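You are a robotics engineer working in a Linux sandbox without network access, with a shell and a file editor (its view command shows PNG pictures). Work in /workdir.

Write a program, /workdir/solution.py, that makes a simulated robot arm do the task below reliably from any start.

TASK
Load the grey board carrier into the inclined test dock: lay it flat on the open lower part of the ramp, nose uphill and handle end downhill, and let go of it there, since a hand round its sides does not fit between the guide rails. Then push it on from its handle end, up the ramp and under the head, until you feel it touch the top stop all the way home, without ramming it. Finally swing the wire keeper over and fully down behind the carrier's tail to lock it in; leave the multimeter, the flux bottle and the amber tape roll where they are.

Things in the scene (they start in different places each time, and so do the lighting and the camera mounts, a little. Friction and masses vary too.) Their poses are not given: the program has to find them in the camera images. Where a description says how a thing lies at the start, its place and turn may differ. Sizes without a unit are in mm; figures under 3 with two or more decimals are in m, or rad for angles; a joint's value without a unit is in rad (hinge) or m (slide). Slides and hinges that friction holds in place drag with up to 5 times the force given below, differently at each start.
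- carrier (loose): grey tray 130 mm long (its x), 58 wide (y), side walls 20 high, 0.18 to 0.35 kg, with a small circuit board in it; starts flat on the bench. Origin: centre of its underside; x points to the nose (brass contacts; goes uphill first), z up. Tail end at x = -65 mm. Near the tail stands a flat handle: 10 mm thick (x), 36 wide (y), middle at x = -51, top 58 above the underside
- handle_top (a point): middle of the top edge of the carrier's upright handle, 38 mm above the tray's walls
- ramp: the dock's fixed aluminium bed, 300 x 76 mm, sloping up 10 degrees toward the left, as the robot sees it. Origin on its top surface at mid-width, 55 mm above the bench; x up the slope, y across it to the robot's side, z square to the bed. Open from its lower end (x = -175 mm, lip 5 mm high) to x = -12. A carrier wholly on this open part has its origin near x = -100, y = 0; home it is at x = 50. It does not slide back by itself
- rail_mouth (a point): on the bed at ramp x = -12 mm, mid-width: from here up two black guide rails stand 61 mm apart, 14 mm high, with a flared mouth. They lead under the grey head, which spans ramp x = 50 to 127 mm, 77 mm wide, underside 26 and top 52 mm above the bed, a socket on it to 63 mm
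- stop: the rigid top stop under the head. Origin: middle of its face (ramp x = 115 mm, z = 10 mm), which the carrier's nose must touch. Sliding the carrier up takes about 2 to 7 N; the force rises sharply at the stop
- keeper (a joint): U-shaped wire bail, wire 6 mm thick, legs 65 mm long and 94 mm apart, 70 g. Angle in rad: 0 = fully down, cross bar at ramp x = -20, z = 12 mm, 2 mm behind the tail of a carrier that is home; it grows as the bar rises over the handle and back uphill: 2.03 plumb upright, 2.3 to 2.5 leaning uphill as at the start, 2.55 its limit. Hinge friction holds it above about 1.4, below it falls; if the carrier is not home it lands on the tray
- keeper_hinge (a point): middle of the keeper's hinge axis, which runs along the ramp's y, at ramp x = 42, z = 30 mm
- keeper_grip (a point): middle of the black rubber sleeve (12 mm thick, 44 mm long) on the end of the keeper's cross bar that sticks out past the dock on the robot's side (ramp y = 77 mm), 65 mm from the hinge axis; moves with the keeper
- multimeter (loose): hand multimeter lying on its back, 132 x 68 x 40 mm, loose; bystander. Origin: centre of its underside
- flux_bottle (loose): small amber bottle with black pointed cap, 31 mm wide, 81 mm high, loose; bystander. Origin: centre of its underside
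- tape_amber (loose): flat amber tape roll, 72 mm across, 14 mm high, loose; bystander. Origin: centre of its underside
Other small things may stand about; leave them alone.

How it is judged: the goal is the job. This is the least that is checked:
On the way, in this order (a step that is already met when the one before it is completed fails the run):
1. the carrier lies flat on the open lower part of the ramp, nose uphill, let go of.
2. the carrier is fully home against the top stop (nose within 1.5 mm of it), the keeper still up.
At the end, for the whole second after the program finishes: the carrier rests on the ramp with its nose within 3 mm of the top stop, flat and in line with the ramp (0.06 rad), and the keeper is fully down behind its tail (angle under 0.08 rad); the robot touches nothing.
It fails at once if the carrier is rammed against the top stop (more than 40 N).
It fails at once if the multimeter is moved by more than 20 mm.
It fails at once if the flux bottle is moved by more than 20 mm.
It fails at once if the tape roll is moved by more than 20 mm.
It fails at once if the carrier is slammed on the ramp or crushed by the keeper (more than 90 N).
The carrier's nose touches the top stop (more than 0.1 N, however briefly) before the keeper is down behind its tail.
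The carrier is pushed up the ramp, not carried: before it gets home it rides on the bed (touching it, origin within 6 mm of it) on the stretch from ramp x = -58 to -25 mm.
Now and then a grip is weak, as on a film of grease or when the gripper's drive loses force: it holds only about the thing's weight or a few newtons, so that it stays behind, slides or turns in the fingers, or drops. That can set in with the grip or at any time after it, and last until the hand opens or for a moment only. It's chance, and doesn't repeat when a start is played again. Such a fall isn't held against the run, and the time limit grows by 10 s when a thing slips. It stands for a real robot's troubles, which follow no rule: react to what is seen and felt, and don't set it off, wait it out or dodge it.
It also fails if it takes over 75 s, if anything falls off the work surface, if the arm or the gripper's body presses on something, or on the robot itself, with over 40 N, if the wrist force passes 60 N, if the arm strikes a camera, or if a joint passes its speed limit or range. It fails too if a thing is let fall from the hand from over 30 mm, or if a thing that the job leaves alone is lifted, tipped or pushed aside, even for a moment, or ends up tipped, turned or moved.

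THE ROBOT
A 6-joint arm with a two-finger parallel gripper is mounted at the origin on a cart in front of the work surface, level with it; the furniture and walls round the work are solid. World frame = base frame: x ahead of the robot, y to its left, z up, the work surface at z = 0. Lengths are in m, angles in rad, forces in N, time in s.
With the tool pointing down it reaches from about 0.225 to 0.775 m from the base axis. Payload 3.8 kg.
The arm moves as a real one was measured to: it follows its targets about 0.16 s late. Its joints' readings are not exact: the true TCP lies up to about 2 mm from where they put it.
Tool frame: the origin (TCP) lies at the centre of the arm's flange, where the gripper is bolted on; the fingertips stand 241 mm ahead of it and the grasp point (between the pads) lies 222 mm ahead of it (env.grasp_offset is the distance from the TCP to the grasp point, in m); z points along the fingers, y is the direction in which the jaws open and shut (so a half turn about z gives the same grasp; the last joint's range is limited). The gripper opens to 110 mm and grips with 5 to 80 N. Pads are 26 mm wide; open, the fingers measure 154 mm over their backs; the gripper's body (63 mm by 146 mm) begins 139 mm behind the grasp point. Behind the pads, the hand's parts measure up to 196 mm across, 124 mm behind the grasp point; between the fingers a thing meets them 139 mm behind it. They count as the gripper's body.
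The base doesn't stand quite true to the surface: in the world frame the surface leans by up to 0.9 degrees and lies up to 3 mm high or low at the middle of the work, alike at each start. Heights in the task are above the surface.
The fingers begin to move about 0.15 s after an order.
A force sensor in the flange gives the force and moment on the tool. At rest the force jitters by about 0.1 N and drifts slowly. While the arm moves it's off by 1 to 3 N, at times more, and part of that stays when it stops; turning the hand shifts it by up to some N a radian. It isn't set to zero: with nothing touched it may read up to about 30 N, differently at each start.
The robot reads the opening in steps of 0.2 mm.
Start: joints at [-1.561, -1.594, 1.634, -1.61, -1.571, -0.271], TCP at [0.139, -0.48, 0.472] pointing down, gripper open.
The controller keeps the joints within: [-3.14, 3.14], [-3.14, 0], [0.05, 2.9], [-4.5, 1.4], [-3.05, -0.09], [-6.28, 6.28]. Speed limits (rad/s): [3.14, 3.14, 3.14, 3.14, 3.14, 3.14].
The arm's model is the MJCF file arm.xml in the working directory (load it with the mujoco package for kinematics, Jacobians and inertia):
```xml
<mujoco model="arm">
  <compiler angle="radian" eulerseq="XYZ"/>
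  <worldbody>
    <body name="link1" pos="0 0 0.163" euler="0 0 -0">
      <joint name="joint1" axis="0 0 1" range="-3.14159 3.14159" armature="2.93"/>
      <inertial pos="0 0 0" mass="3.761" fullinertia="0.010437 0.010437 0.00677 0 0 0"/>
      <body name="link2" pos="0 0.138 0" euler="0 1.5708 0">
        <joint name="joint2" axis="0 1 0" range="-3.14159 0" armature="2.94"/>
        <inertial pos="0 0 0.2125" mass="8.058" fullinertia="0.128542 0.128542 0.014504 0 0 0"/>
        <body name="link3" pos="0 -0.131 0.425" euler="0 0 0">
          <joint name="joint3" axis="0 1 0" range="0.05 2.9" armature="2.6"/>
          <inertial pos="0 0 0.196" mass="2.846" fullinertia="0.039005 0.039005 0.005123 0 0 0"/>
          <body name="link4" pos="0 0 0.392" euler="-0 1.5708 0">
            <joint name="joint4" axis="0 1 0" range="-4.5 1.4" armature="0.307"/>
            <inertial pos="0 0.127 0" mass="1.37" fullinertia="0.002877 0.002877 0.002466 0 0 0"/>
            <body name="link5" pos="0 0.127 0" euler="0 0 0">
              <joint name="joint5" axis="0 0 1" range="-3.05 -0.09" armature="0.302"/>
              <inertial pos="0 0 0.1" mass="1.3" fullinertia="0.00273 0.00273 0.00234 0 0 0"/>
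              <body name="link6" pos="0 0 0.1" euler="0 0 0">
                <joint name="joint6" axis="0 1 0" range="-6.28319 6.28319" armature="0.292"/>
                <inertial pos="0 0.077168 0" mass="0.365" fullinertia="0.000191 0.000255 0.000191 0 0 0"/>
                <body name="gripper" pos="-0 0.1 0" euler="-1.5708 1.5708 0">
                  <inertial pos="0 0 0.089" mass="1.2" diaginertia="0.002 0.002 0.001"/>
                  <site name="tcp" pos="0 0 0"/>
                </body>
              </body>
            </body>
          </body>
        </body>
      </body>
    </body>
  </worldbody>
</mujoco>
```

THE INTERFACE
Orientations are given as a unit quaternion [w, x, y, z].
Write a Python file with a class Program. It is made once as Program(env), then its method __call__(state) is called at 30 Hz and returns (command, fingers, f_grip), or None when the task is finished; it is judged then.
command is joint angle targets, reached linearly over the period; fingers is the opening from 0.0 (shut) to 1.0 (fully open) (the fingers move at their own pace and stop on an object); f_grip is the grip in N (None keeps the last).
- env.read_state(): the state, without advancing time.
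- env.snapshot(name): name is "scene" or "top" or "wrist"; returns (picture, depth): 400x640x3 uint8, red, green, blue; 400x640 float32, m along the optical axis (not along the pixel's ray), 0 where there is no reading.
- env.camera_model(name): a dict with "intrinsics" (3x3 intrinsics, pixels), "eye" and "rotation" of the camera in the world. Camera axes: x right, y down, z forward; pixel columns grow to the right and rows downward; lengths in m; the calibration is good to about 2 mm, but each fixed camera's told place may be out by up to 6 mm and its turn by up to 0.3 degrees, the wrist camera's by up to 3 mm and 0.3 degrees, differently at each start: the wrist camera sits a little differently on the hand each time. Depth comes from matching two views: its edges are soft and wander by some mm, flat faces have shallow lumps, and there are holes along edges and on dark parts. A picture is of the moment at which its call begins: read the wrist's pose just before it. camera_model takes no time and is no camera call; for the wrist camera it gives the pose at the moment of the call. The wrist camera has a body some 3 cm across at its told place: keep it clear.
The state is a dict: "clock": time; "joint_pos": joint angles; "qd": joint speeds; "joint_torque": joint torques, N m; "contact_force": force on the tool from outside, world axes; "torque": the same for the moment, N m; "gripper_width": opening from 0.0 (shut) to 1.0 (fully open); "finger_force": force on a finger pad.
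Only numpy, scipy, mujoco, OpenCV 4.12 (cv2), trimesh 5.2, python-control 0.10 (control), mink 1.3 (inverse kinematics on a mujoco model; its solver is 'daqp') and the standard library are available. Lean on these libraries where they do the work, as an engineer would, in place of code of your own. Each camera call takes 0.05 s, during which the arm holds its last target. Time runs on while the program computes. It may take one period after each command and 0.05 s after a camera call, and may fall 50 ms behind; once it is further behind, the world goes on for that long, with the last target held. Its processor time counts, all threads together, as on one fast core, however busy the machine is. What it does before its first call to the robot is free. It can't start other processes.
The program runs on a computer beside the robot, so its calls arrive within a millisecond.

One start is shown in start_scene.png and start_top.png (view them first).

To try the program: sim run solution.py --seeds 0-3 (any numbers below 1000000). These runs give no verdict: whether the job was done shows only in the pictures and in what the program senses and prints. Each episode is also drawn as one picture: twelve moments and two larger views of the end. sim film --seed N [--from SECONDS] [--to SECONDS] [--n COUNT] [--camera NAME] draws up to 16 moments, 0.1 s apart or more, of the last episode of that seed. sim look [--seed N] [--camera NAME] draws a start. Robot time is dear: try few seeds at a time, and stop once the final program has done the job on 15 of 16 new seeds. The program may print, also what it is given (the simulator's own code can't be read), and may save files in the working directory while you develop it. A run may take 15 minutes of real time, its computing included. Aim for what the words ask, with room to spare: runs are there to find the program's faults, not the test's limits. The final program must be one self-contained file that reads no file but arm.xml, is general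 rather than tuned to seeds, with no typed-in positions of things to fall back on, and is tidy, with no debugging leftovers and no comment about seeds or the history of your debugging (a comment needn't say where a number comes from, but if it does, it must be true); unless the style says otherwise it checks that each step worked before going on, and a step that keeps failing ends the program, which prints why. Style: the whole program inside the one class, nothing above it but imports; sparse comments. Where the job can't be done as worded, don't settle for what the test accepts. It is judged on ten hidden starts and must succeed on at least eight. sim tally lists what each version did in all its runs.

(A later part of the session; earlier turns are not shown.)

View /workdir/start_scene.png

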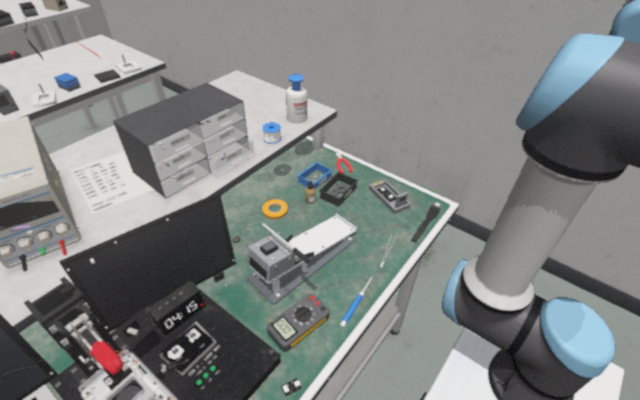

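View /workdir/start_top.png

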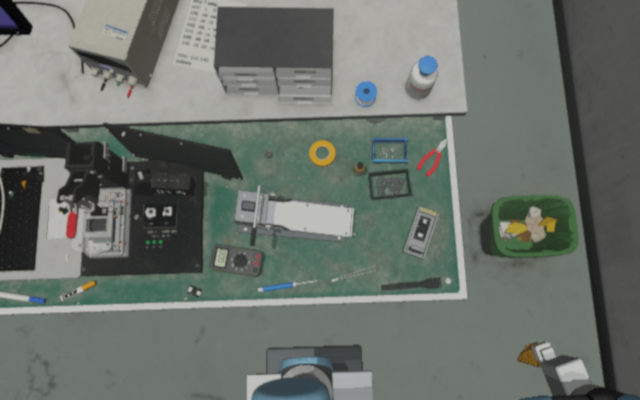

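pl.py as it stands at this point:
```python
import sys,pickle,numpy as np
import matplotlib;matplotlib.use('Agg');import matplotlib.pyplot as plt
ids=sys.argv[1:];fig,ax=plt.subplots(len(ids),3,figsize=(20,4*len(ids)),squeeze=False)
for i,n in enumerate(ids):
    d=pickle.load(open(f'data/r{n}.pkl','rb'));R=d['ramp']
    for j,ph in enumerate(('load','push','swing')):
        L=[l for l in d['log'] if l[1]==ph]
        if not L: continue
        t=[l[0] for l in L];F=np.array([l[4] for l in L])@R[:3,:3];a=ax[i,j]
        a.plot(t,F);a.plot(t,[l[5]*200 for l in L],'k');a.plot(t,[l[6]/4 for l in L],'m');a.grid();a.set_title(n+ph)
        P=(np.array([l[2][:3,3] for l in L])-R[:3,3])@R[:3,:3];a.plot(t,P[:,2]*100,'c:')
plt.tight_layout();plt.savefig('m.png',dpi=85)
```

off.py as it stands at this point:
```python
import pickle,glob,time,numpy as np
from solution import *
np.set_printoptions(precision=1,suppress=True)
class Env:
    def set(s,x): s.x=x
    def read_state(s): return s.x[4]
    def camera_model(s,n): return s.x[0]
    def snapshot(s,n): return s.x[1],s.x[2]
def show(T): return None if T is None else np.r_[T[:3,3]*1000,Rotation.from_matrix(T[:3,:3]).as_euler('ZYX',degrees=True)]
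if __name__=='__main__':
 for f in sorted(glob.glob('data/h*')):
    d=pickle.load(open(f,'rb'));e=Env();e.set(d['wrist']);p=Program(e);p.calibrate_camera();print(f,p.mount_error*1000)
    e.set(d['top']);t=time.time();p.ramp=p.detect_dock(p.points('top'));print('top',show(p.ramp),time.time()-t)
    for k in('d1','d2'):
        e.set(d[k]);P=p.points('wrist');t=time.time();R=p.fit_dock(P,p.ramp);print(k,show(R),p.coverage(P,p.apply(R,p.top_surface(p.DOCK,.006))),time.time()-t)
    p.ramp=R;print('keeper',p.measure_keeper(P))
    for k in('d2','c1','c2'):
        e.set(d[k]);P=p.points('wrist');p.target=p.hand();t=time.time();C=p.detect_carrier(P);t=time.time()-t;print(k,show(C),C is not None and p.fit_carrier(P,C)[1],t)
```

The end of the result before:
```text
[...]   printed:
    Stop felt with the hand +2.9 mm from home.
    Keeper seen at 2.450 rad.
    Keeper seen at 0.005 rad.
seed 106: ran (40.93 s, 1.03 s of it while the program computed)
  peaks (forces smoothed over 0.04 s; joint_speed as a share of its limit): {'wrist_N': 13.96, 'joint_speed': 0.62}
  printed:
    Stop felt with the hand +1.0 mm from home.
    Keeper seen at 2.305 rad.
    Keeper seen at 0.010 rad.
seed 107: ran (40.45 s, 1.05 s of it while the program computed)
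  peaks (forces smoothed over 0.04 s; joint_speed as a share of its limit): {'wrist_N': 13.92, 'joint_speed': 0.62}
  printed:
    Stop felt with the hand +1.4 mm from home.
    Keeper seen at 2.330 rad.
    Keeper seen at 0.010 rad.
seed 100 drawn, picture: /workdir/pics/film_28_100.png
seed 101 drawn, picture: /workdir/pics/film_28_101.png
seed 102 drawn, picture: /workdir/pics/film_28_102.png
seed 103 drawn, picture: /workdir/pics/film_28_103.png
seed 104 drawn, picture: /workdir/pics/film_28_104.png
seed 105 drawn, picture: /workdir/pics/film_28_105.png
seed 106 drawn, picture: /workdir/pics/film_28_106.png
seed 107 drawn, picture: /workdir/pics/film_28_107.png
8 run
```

```bash
cd /workdir; sim run solution.py --seeds 108-115 | grep -v drawn
cat > inj2.txt <<'E'

Logged=Program
class Program(Logged):
    dropped=None
    def __call__(s,st):
        r=super().__call__(st)
        if r is None: return r
        Z={57314:70,51404:25}[s.id]
        h=s.rel(s.hand()) if s.phase=='swing' else None
        if h is not None and s.dropped is None and s.opening==0 and h[0]<30 and h[2]<Z:
            s.dropped=st['clock'];s.say('LET GO')
        if s.dropped and st['clock']<s.dropped+.5: return r[0],.35,r[2]
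        return r
E
cat dev.py inj2.txt > drop.py; sim run drop.py --seeds 2,5 | grep -v carrier
```

```bash
cd /workdir; python -c "
import cv2,glob,numpy as np
o=[]
for s in range(100,116):
    im=cv2.imread(sorted(glob.glob(f'pics/film_*_{s}.png'))[-1]);a=im[820:1125,130:530].copy();cv2.putText(a,str(s),(5,25),0,.8,(0,255,255),2);o.append(a)
cv2.imwrite('m.png',np.vstack([np.hstack(o[i:i+4]) for i in range(0,16,4)]))
o=[]
for s in range(100,116):
    im=cv2.imread(sorted(glob.glob(f'pics/film_*_{s}.png'))[-1]);o.append(np.vstack([cv2.resize(im[y+60:y+200,x+80:x+240],None,fx=1.4,fy=1.4) for y,x in((0,0),(450,900))]))
cv2.imwrite('m2.png',np.vstack([np.hstack(o[i:i+8]) for i in range(0,16,8)]))
"
```

View /workdir/m.png

View /workdir/m2.png

```text
seed 108: ran (40.63 s, 1.03 s of it while the program computed)
  peaks (forces smoothed over 0.04 s; joint_speed as a share of its limit): {'wrist_N': 13.75, 'joint_speed': 0.61}
  printed:
    Stop felt with the hand +0.9 mm from home.
    Keeper seen at 2.395 rad.
    Keeper seen at 0.010 rad.
seed 109: ran (12.68 s, 4.18 s of it while the program computed)
  peaks (forces smoothed over 0.04 s; joint_speed as a share of its limit): {'wrist_N': 1.71, 'joint_speed': 0.53}
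  printed:
    Giving up: no upright carrier was found
seed 110: ran (40.44 s, 1.01 s of it while the program computed)
  peaks (forces smoothed over 0.04 s; joint_speed as a share of its limit): {'wrist_N': 13.34, 'joint_speed': 0.61}
  printed:
    Stop felt with the hand +2.4 mm from home.
    Keeper seen at 2.450 rad.
    Keeper seen at 0.015 rad.
seed 111: ran (40.95 s, 1.15 s of it while the program computed)
  peaks (forces smoothed over 0.04 s; joint_speed as a share of its limit): {'wrist_N': 13.8, 'joint_speed': 0.62}
  printed:
    Stop felt with the hand +1.0 mm from home.
    Keeper seen at 2.465 rad.
    Keeper seen at 0.000 rad.
seed 112: ran (41.62 s, 1.12 s of it while the program computed)
  peaks (forces smoothed over 0.04 s; joint_speed as a share of its limit): {'wrist_N': 15.01, 'joint_speed': 0.61}
  printed:
    Stop felt with the hand +0.5 mm from home.
    Keeper seen at 2.490 rad.
    Keeper seen at 0.005 rad.
seed 113: ran (40.77 s, 1.1 s of it while the program computed)
  peaks (forces smoothed over 0.04 s; joint_speed as a share of its limit): {'wrist_N': 14.11, 'joint_speed': 0.61}
  printed:
    Stop felt with the hand +0.9 mm from home.
    Keeper seen at 2.470 rad.
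    Keeper seen at -0.005 rad.
seed 114: ran (45.69 s, 3.52 s of it while the program computed)
  peaks (forces smoothed over 0.04 s; joint_speed as a share of its limit): {'wrist_N': 13.83, 'joint_speed': 0.61}
  printed:
    Stop felt with the hand +1.9 mm from home.
    Keeper seen at 2.400 rad.
    Keeper seen at 0.000 rad.
seed 115: ran (40.58 s, 1.11 s of it while the program computed)
  peaks (forces smoothed over 0.04 s; joint_speed as a share of its limit): {'wrist_N': 13.8, 'joint_speed': 0.61}
  printed:
    Stop felt with the hand +1.2 mm from home.
    Keeper seen at 2.355 rad.
    Keeper seen at 0.005 rad.
8 run
seed 2: ran (51.25 s, 1.18 s of it while the program computed)
  peaks (forces smoothed over 0.04 s; joint_speed as a share of its limit): {'wrist_N': 29.24, 'joint_speed': 0.62}
  printed:
    2.9 dock [548.7  22.4  54.   64.1  -9.6   0.4] coarse [14.6 -6.3 -1.4 -0.1]
    9.6 halt load [-0.1 -0.4 -0.9] w 34.7
    20.6 halt load [-0.1  2.9  9.5] w 54.5
    20.9 creep True [-99.5  -0.3   3.5   0.3   0.2  -0.1] F0 [0. 0. 0.]
    32.5 halt push [-13.2  -0.8   1.9] w 22.0
    32.8 creep True [-25.1  -0.6   8.2  -0.1   0.3  -0.1] F0 [-2.3  0.1  2. ]
    Stop felt with the hand +2.9 mm from home.
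    36.2 keeper 2.390
    Keeper seen at 2.390 rad.
    39.7 LET GO
    41.6 swung 0.5973337184812229
    42.2 keeper 0.920
    Keeper seen at 0.920 rad.
    47.7 halt swing [-1.8  2.7  6. ] w 8.9
    48.0 creep True [-16.6  78.9  -1.9 -90.   -0.   15.2] F0 [0. 0. 0.]
    48.9 swung 0.0
    49.9 keeper 0.000
    Keeper seen at 0.000 rad.
    id 57314 mount [ 1.8 -0.8  0.2]
seed 5: ran (38.99 s, 1.06 s of it while the program computed)
  peaks (forces smoothed over 0.04 s; joint_speed as a share of its limit): {'wrist_N': 16.14, 'joint_speed': 0.62}
  printed:
    2.9 dock [542.6  45.6  53.2  60.1  -9.6   0.2] coarse [ 9.7  2.   0.2 -0.1]
    14.5 halt load [-0.4  2.7  9.1] w 55.5
    14.8 creep True [-99.4   0.    3.8   0.2   0.1  -0.1] F0 [0. 0. 0.]
    25.9 halt push [-13.7  -0.6   3.2] w 22.0
    26.2 creep True [-27.4  -0.5   8.1  -0.1   0.3  -0. ] F0 [-2.   0.3  0.7]
    Stop felt with the hand +0.6 mm from home.
    29.5 keeper 2.350
    Keeper seen at 2.350 rad.
    34.3 LET GO
    35.5 halt swing [-1.4  1.4  4.9] w 9.6
    35.8 creep True [-19.4  78.8   7.3 -90.   -0.   15.1] F0 [0. 0. 0.]
    36.6 swung 0.0
    37.6 keeper 0.010
    Keeper seen at 0.010 rad.
    id 51404 mount [-2.4 -1.2  1.4]
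seed 2 drawn, picture: /workdir/pics/film_38_2.png
seed 5 drawn, picture: /workdir/pics/film_38_5.png
2 run
```

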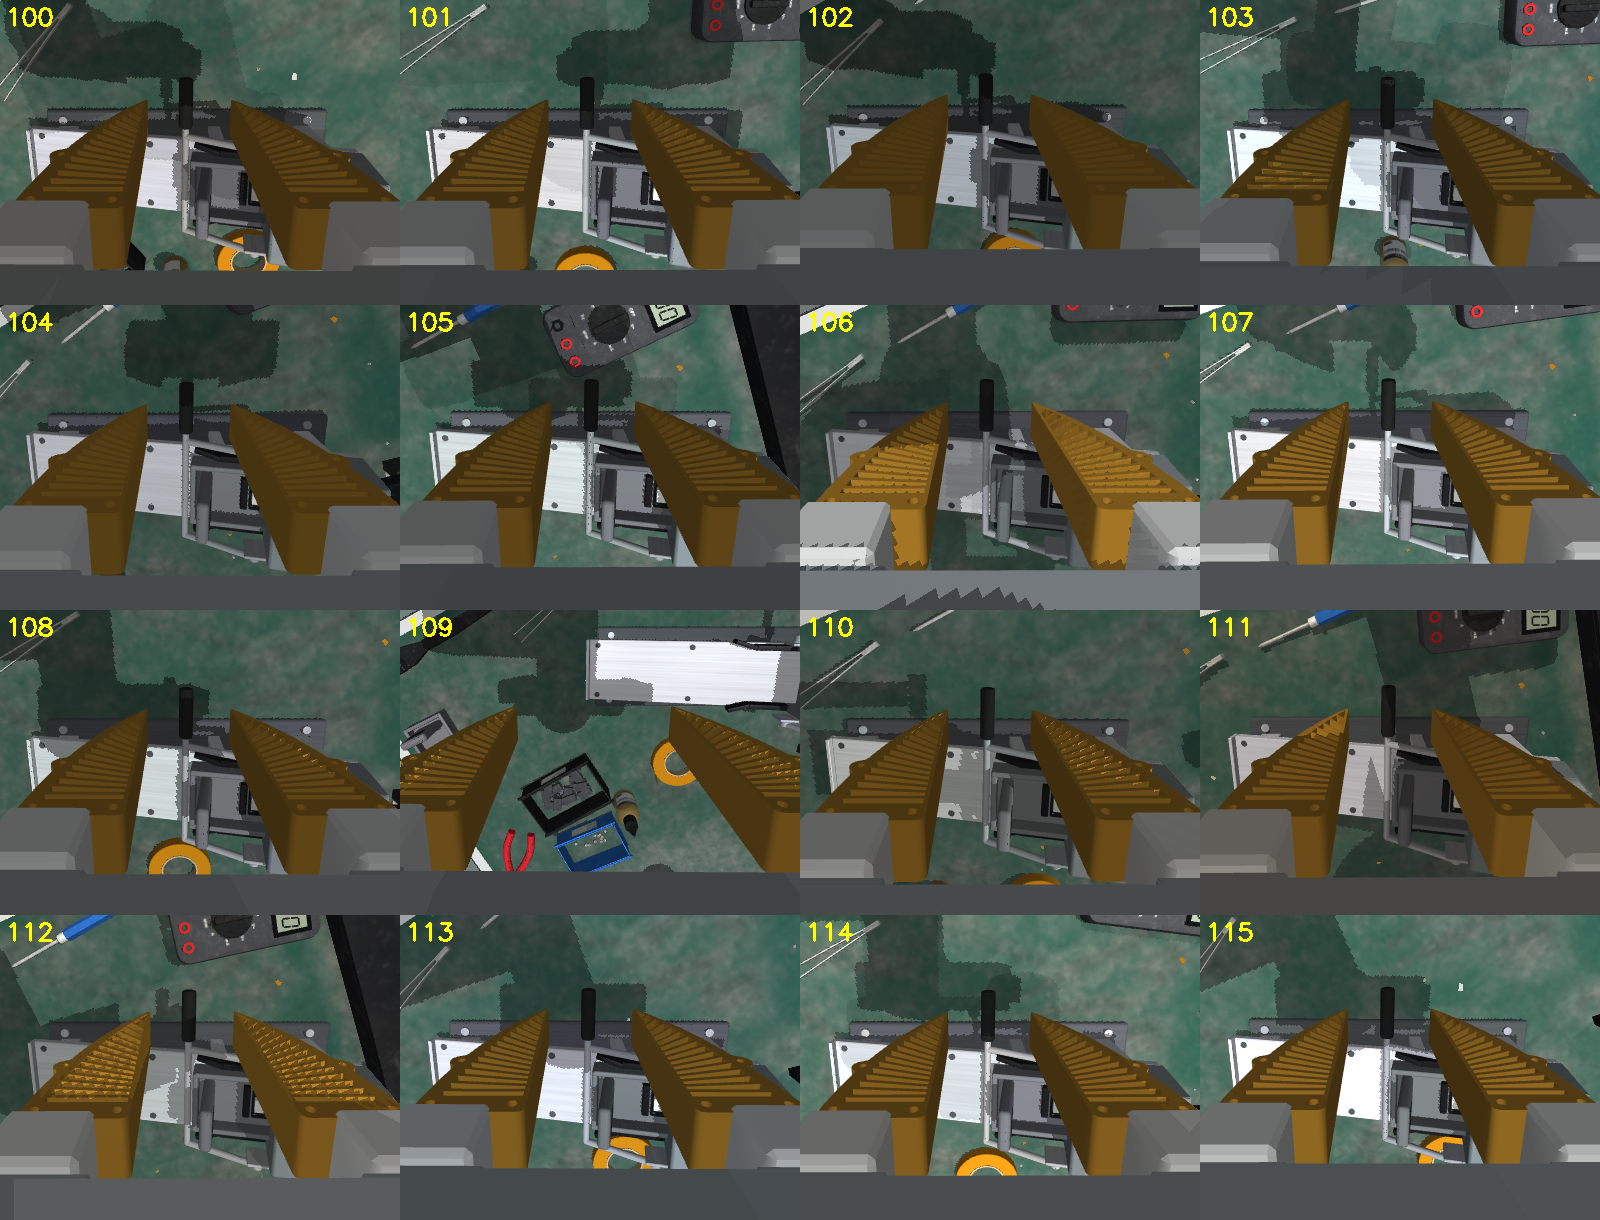

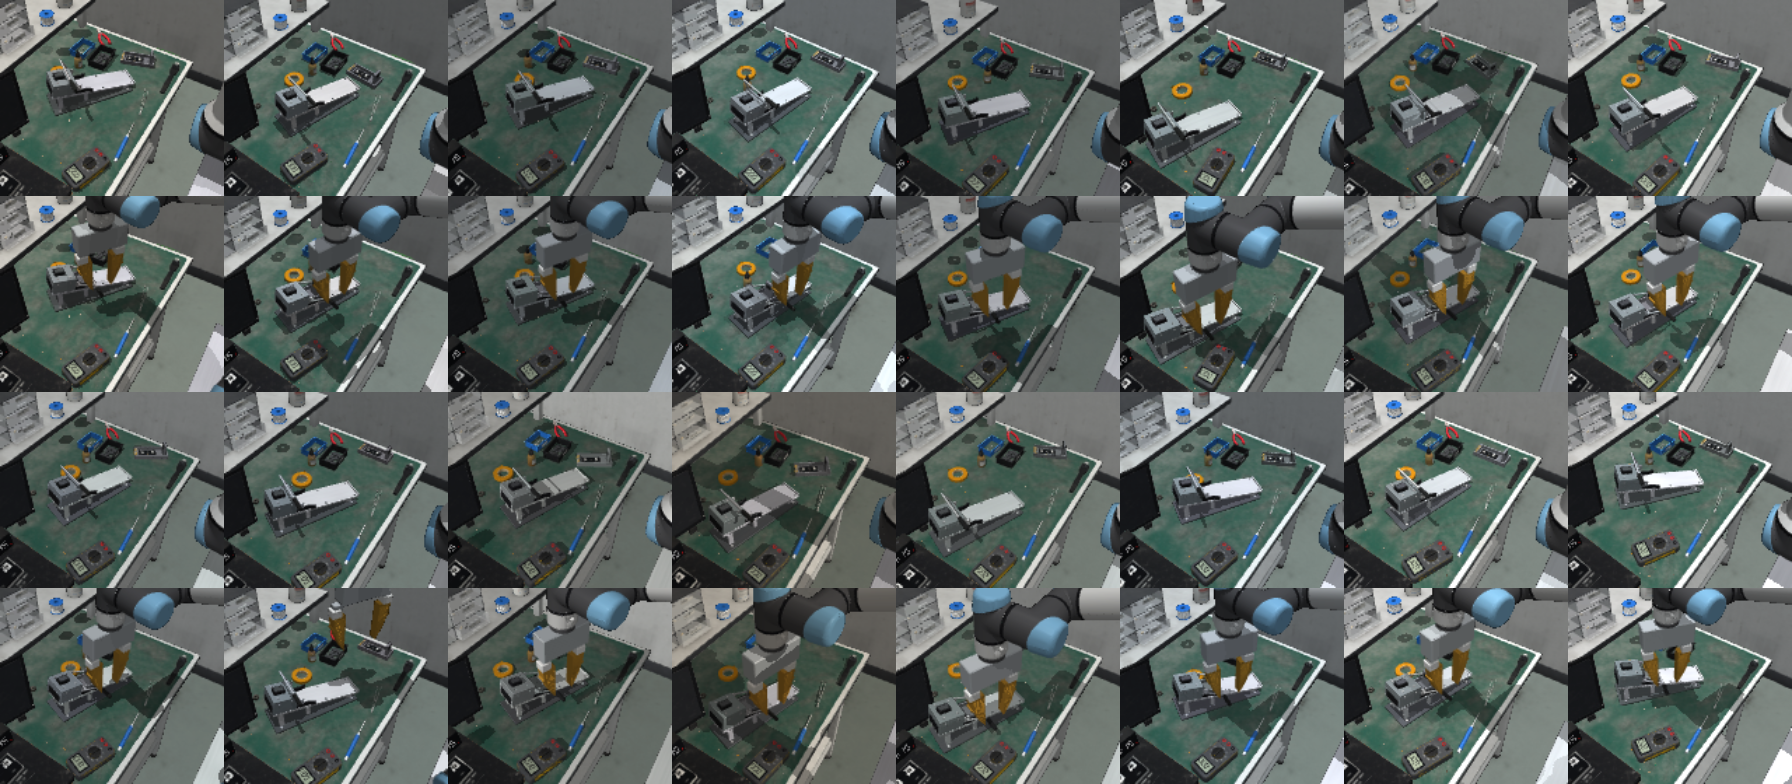

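```bash
cd /workdir; python pl.py 57314; cp m.png m2.png; cat > inj3.txt <<'E'

Logged=Program
class Program(Logged):
    def load(s,c):
        raise RuntimeError('found')
        yield
E
cat dev.py inj3.txt > drop.py; ls data > /tmp/a; sim run drop.py --seeds 109,114; ls data | grep -vxFf /tmp/a > /tmp/new; python -c "
import pickle,cv2,numpy as np
o=[]
for f in open('/tmp/new').read().split():
    S=pickle.load(open('data/'+f,'rb'))['shots'][3:6];o.append(np.hstack([x[1][...,::-1] for x in S]))
cv2.imwrite('m.png',np.vstack(o))"
```

View /workdir/m.png

View /workdir/m2.png

```text
seed 109: ran (12.46 s, 3.96 s of it while the program computed)
  peaks (forces smoothed over 0.04 s; joint_speed as a share of its limit): {'wrist_N': 1.71, 'joint_speed': 0.53}
  printed:
    2.9 dock [565.4  30.8  53.8  61.6  -9.5   0.4] coarse [ 5.  -4.7  0.4 -1.6]
    5.0 carrier [ 767.  -361.8   -6.8  161.8    2.    -0.4] ramp [-256.2 -364.   -16.1  100.3    0.7    9. ] hand [ 237.4  -21.  -206.8 -169.9    2.    -0.4] 0.00
    5.0 carrier [ 765.1 -365.5   -6.5  171.     1.4    0.3] ramp [-260.2 -364.1  -15.1  109.3   -1.4    9.4] hand [ 237.5  -25.1 -206.5 -160.7    1.4    0.3] 0.00
    5.0 carrier [ 761.9 -347.4   -7.1  155.5    2.4    1.7] ramp [-246.2 -352.7  -18.1   94.2    2.1   11.2] hand [ 226.1  -10.7 -207.  -176.2    2.4    1.7] 0.00
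    5.0 carrier [ 763.  -371.2   -3.7  175.8   -2.5    0.9] ramp [-265.7 -365.   -11.4  113.5   -6.     9.8] hand [ 238.4  -31.1 -203.7 -155.9   -2.5    0.9] 0.00
    5.0 carrier [ 404.4 -353.1   -1.8 -174.7    0.5   -0.3] ramp [-417.8  -40.7   14.   123.4   -4.4    7.9] hand [ -85.8 -185.4 -201.8 -146.4    0.5   -0.3] 0.38
    7.4 carrier [ 623.3 -339.7   -4.5   -0.     2.5   -0.7] ramp [-304.  -227.    -6.6  -62.4    6.6   -9.3] hand [   9.    -5.4 -204.4   28.3    2.5   -0.7] 0.00
    7.4 carrier [ 621.2 -371.4   -5.2   -9.1    3.7    0.7] ramp [-332.6 -240.2   -2.5  -71.5    6.4   -8.4] hand [  22.3  -34.4 -205.2   19.3    3.7    0.7] 0.00
    7.4 carrier [ 620.2 -342.6   -4.9    6.9    3.6    1.1] ramp [-308.  -225.6   -6.3  -55.7    8.8   -6.9] hand [   7.7   -9.4 -204.8   35.2    3.6    1.1] 0.00
    7.4 carrier [ 410.6 -354.3   -2.9 -171.2    3.4   -0.6] ramp [-416.1  -46.6   12.6  127.2   -2.1    7.2] hand [-171.2 -119.4 -202.8 -142.8    3.4   -0.6] 0.67
    7.4 carrier [ 619.7 -365.3   -5.   -15.4    3.9    0.2] ramp [-328.  -235.9   -3.1  -77.9    5.6   -9.2] hand [  18.   -29.7 -205.    13.     3.8    0.2] 0.00
    9.8 carrier [432.4  59.2  -4.6  -1.4   4.    0.3] ramp [-47.4 130.2 -52.1 -63.9   7.9  -8.5] hand [-139.2  140.7 -204.7   27.     4.     0.3] 0.00
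    9.8 carrier [431.6  65.5  -4.4   7.4   3.7   1.8] ramp [-42.2 133.9 -52.8 -55.1   8.9  -6.3] hand [-143.   145.9 -204.5   35.8    3.7    1.8] 0.00
    9.8 carrier [ 538.5 -198.8   -5.4 -179.5    2.9   -1.2] ramp [-221.7  -85.5  -22.3  118.9   -1.4    7.4] hand [  76.7  -35.9 -205.4 -151.2    2.9   -1.2] 0.00
    9.8 carrier [ 526.4 -296.9   10.8   84.6   23.3   -0.7] ramp [-309.7 -121.3    9.1   24.8   32.1    3.3] hand [ 112.6 -127.9 -189.3  113.    23.3   -0.7] 0.00
    9.8 carrier [431.2  78.6  -4.4  15.2   3.8  -0.5] ramp [-31.  140.5 -54.7 -47.3  10.   -7.7] hand [-149.5  157.2 -204.4   43.6    3.8   -0.5] 0.00
    Giving up: no upright carrier was found
    id 47221 mount [-1.3 -3.2 -0.3]
seed 114: ran (7.83 s, 0.72 s of it while the program computed)
  peaks (forces smoothed over 0.04 s; joint_speed as a share of its limit): {'wrist_N': 1.65, 'joint_speed': 0.48}
  printed:
    2.8 dock [561.2  12.5  54.2  73.9  -9.6   0.3] coarse [ 7.6  3.9 -0.5 -1.9]
    4.9 carrier [ 482.7 -308.7    2.6    0.9    0.8   -0.8] ramp [-334.3  -13.7    4.1  -73.3    3.3  -10. ] hand [-116.8  -91.6 -197.3   17.     0.8   -0.8] 0.97
    6.4 carrier [ 483.8 -310.1    2.     1.3    0.5   -0.3] ramp [-335.5  -15.     3.6  -72.9    3.    -9.5] hand [-41.7 -15.1 -95.8   0.4   0.5  -0.3] 0.97
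    Giving up: found
    id 60046 mount [ 0.3 -0.3  1.4]
seed 109 drawn, picture: /workdir/pics/film_40_109.png
seed 114 drawn, picture: /workdir/pics/film_40_114.png
2 run
Traceback (most recent call last):
  File "<string>", line 6, in <module>
    cv2.imwrite('m.png',np.vstack(o))
                        ~~~~~~~~~^^^
ValueError: all the input array dimensions except for the concatenation axis must match exactly, but along dimension 1, the array at index 0 has size 1920 and the array at index 1 has size 1280
```

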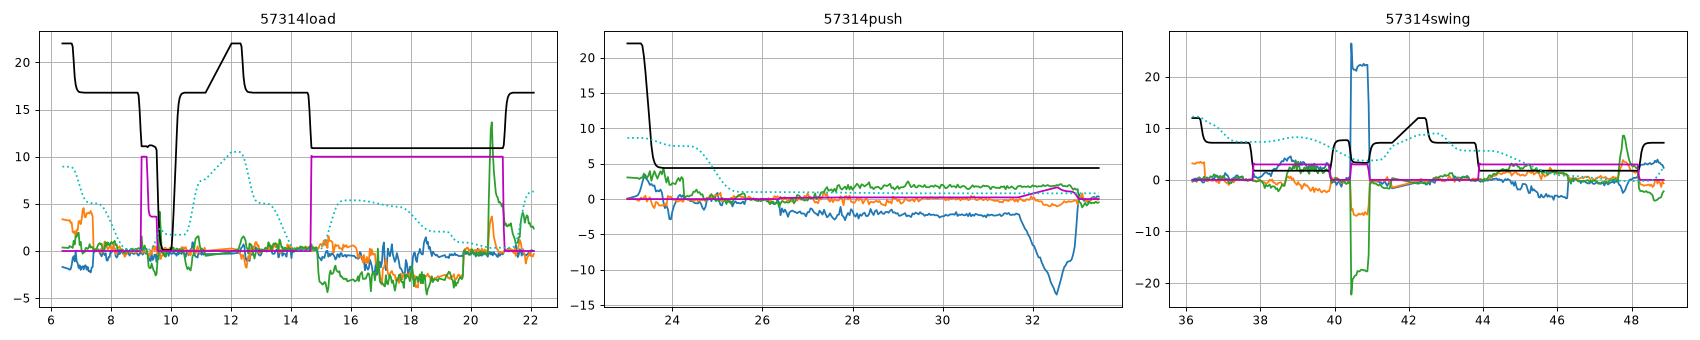

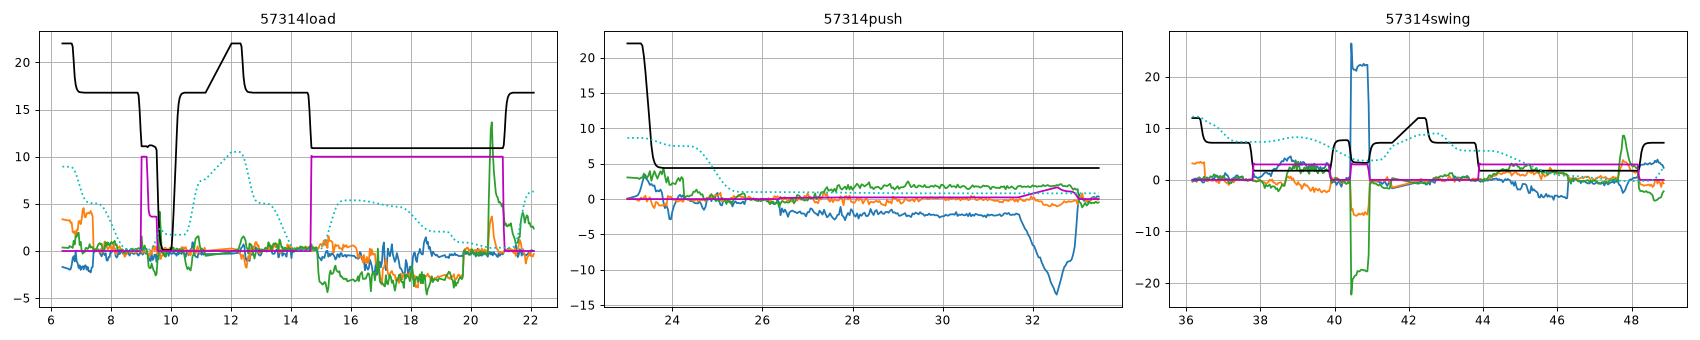

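```bash
cd /workdir; cat > off3.py <<'E'
from off import *
import matplotlib;matplotlib.use('Agg');import matplotlib.pyplot as plt
fig,ax=plt.subplots(2,4,figsize=(22,10))
for i,(f,k) in enumerate((('47221',3),('47221',4),('47221',5),('60046',3))):
    d=pickle.load(open(f'data/r{f}.pkl','rb'));e=Env();e.set(d['shots'][k]);p=Program(e);p.mount_error=d['me']
    P=p.points('wrist');P=P[np.linalg.norm(P[:,:2]-p.hand()[:2,3],axis=1)<.35]
    h,c=p.height_map(P,.003);g=np.minimum(h-ndimage.grey_opening(h,size=7),.025)
    F=p.match(g, np.minimum(p.outline - [0, 0, 0.005],[1,1,.025]), np.radians(np.arange(0, 360, 8)), .003, 0.009)
    ax[0,i].imshow(e.x[1]);ax[1,i].imshow(g);ax[1,i].plot([x[2]/.003 for x in F[:5]],[x[1]/.003 for x in F[:5]],'r+');ax[1,i].set_title(' '.join('%.2f/%d'%(x[0],np.degrees(x[3])) for x in F[:5]))
plt.tight_layout();plt.savefig('m.png',dpi=85)
E
python off3.py
```

View /workdir/m.png

View /workdir/pics/film_36_114.png

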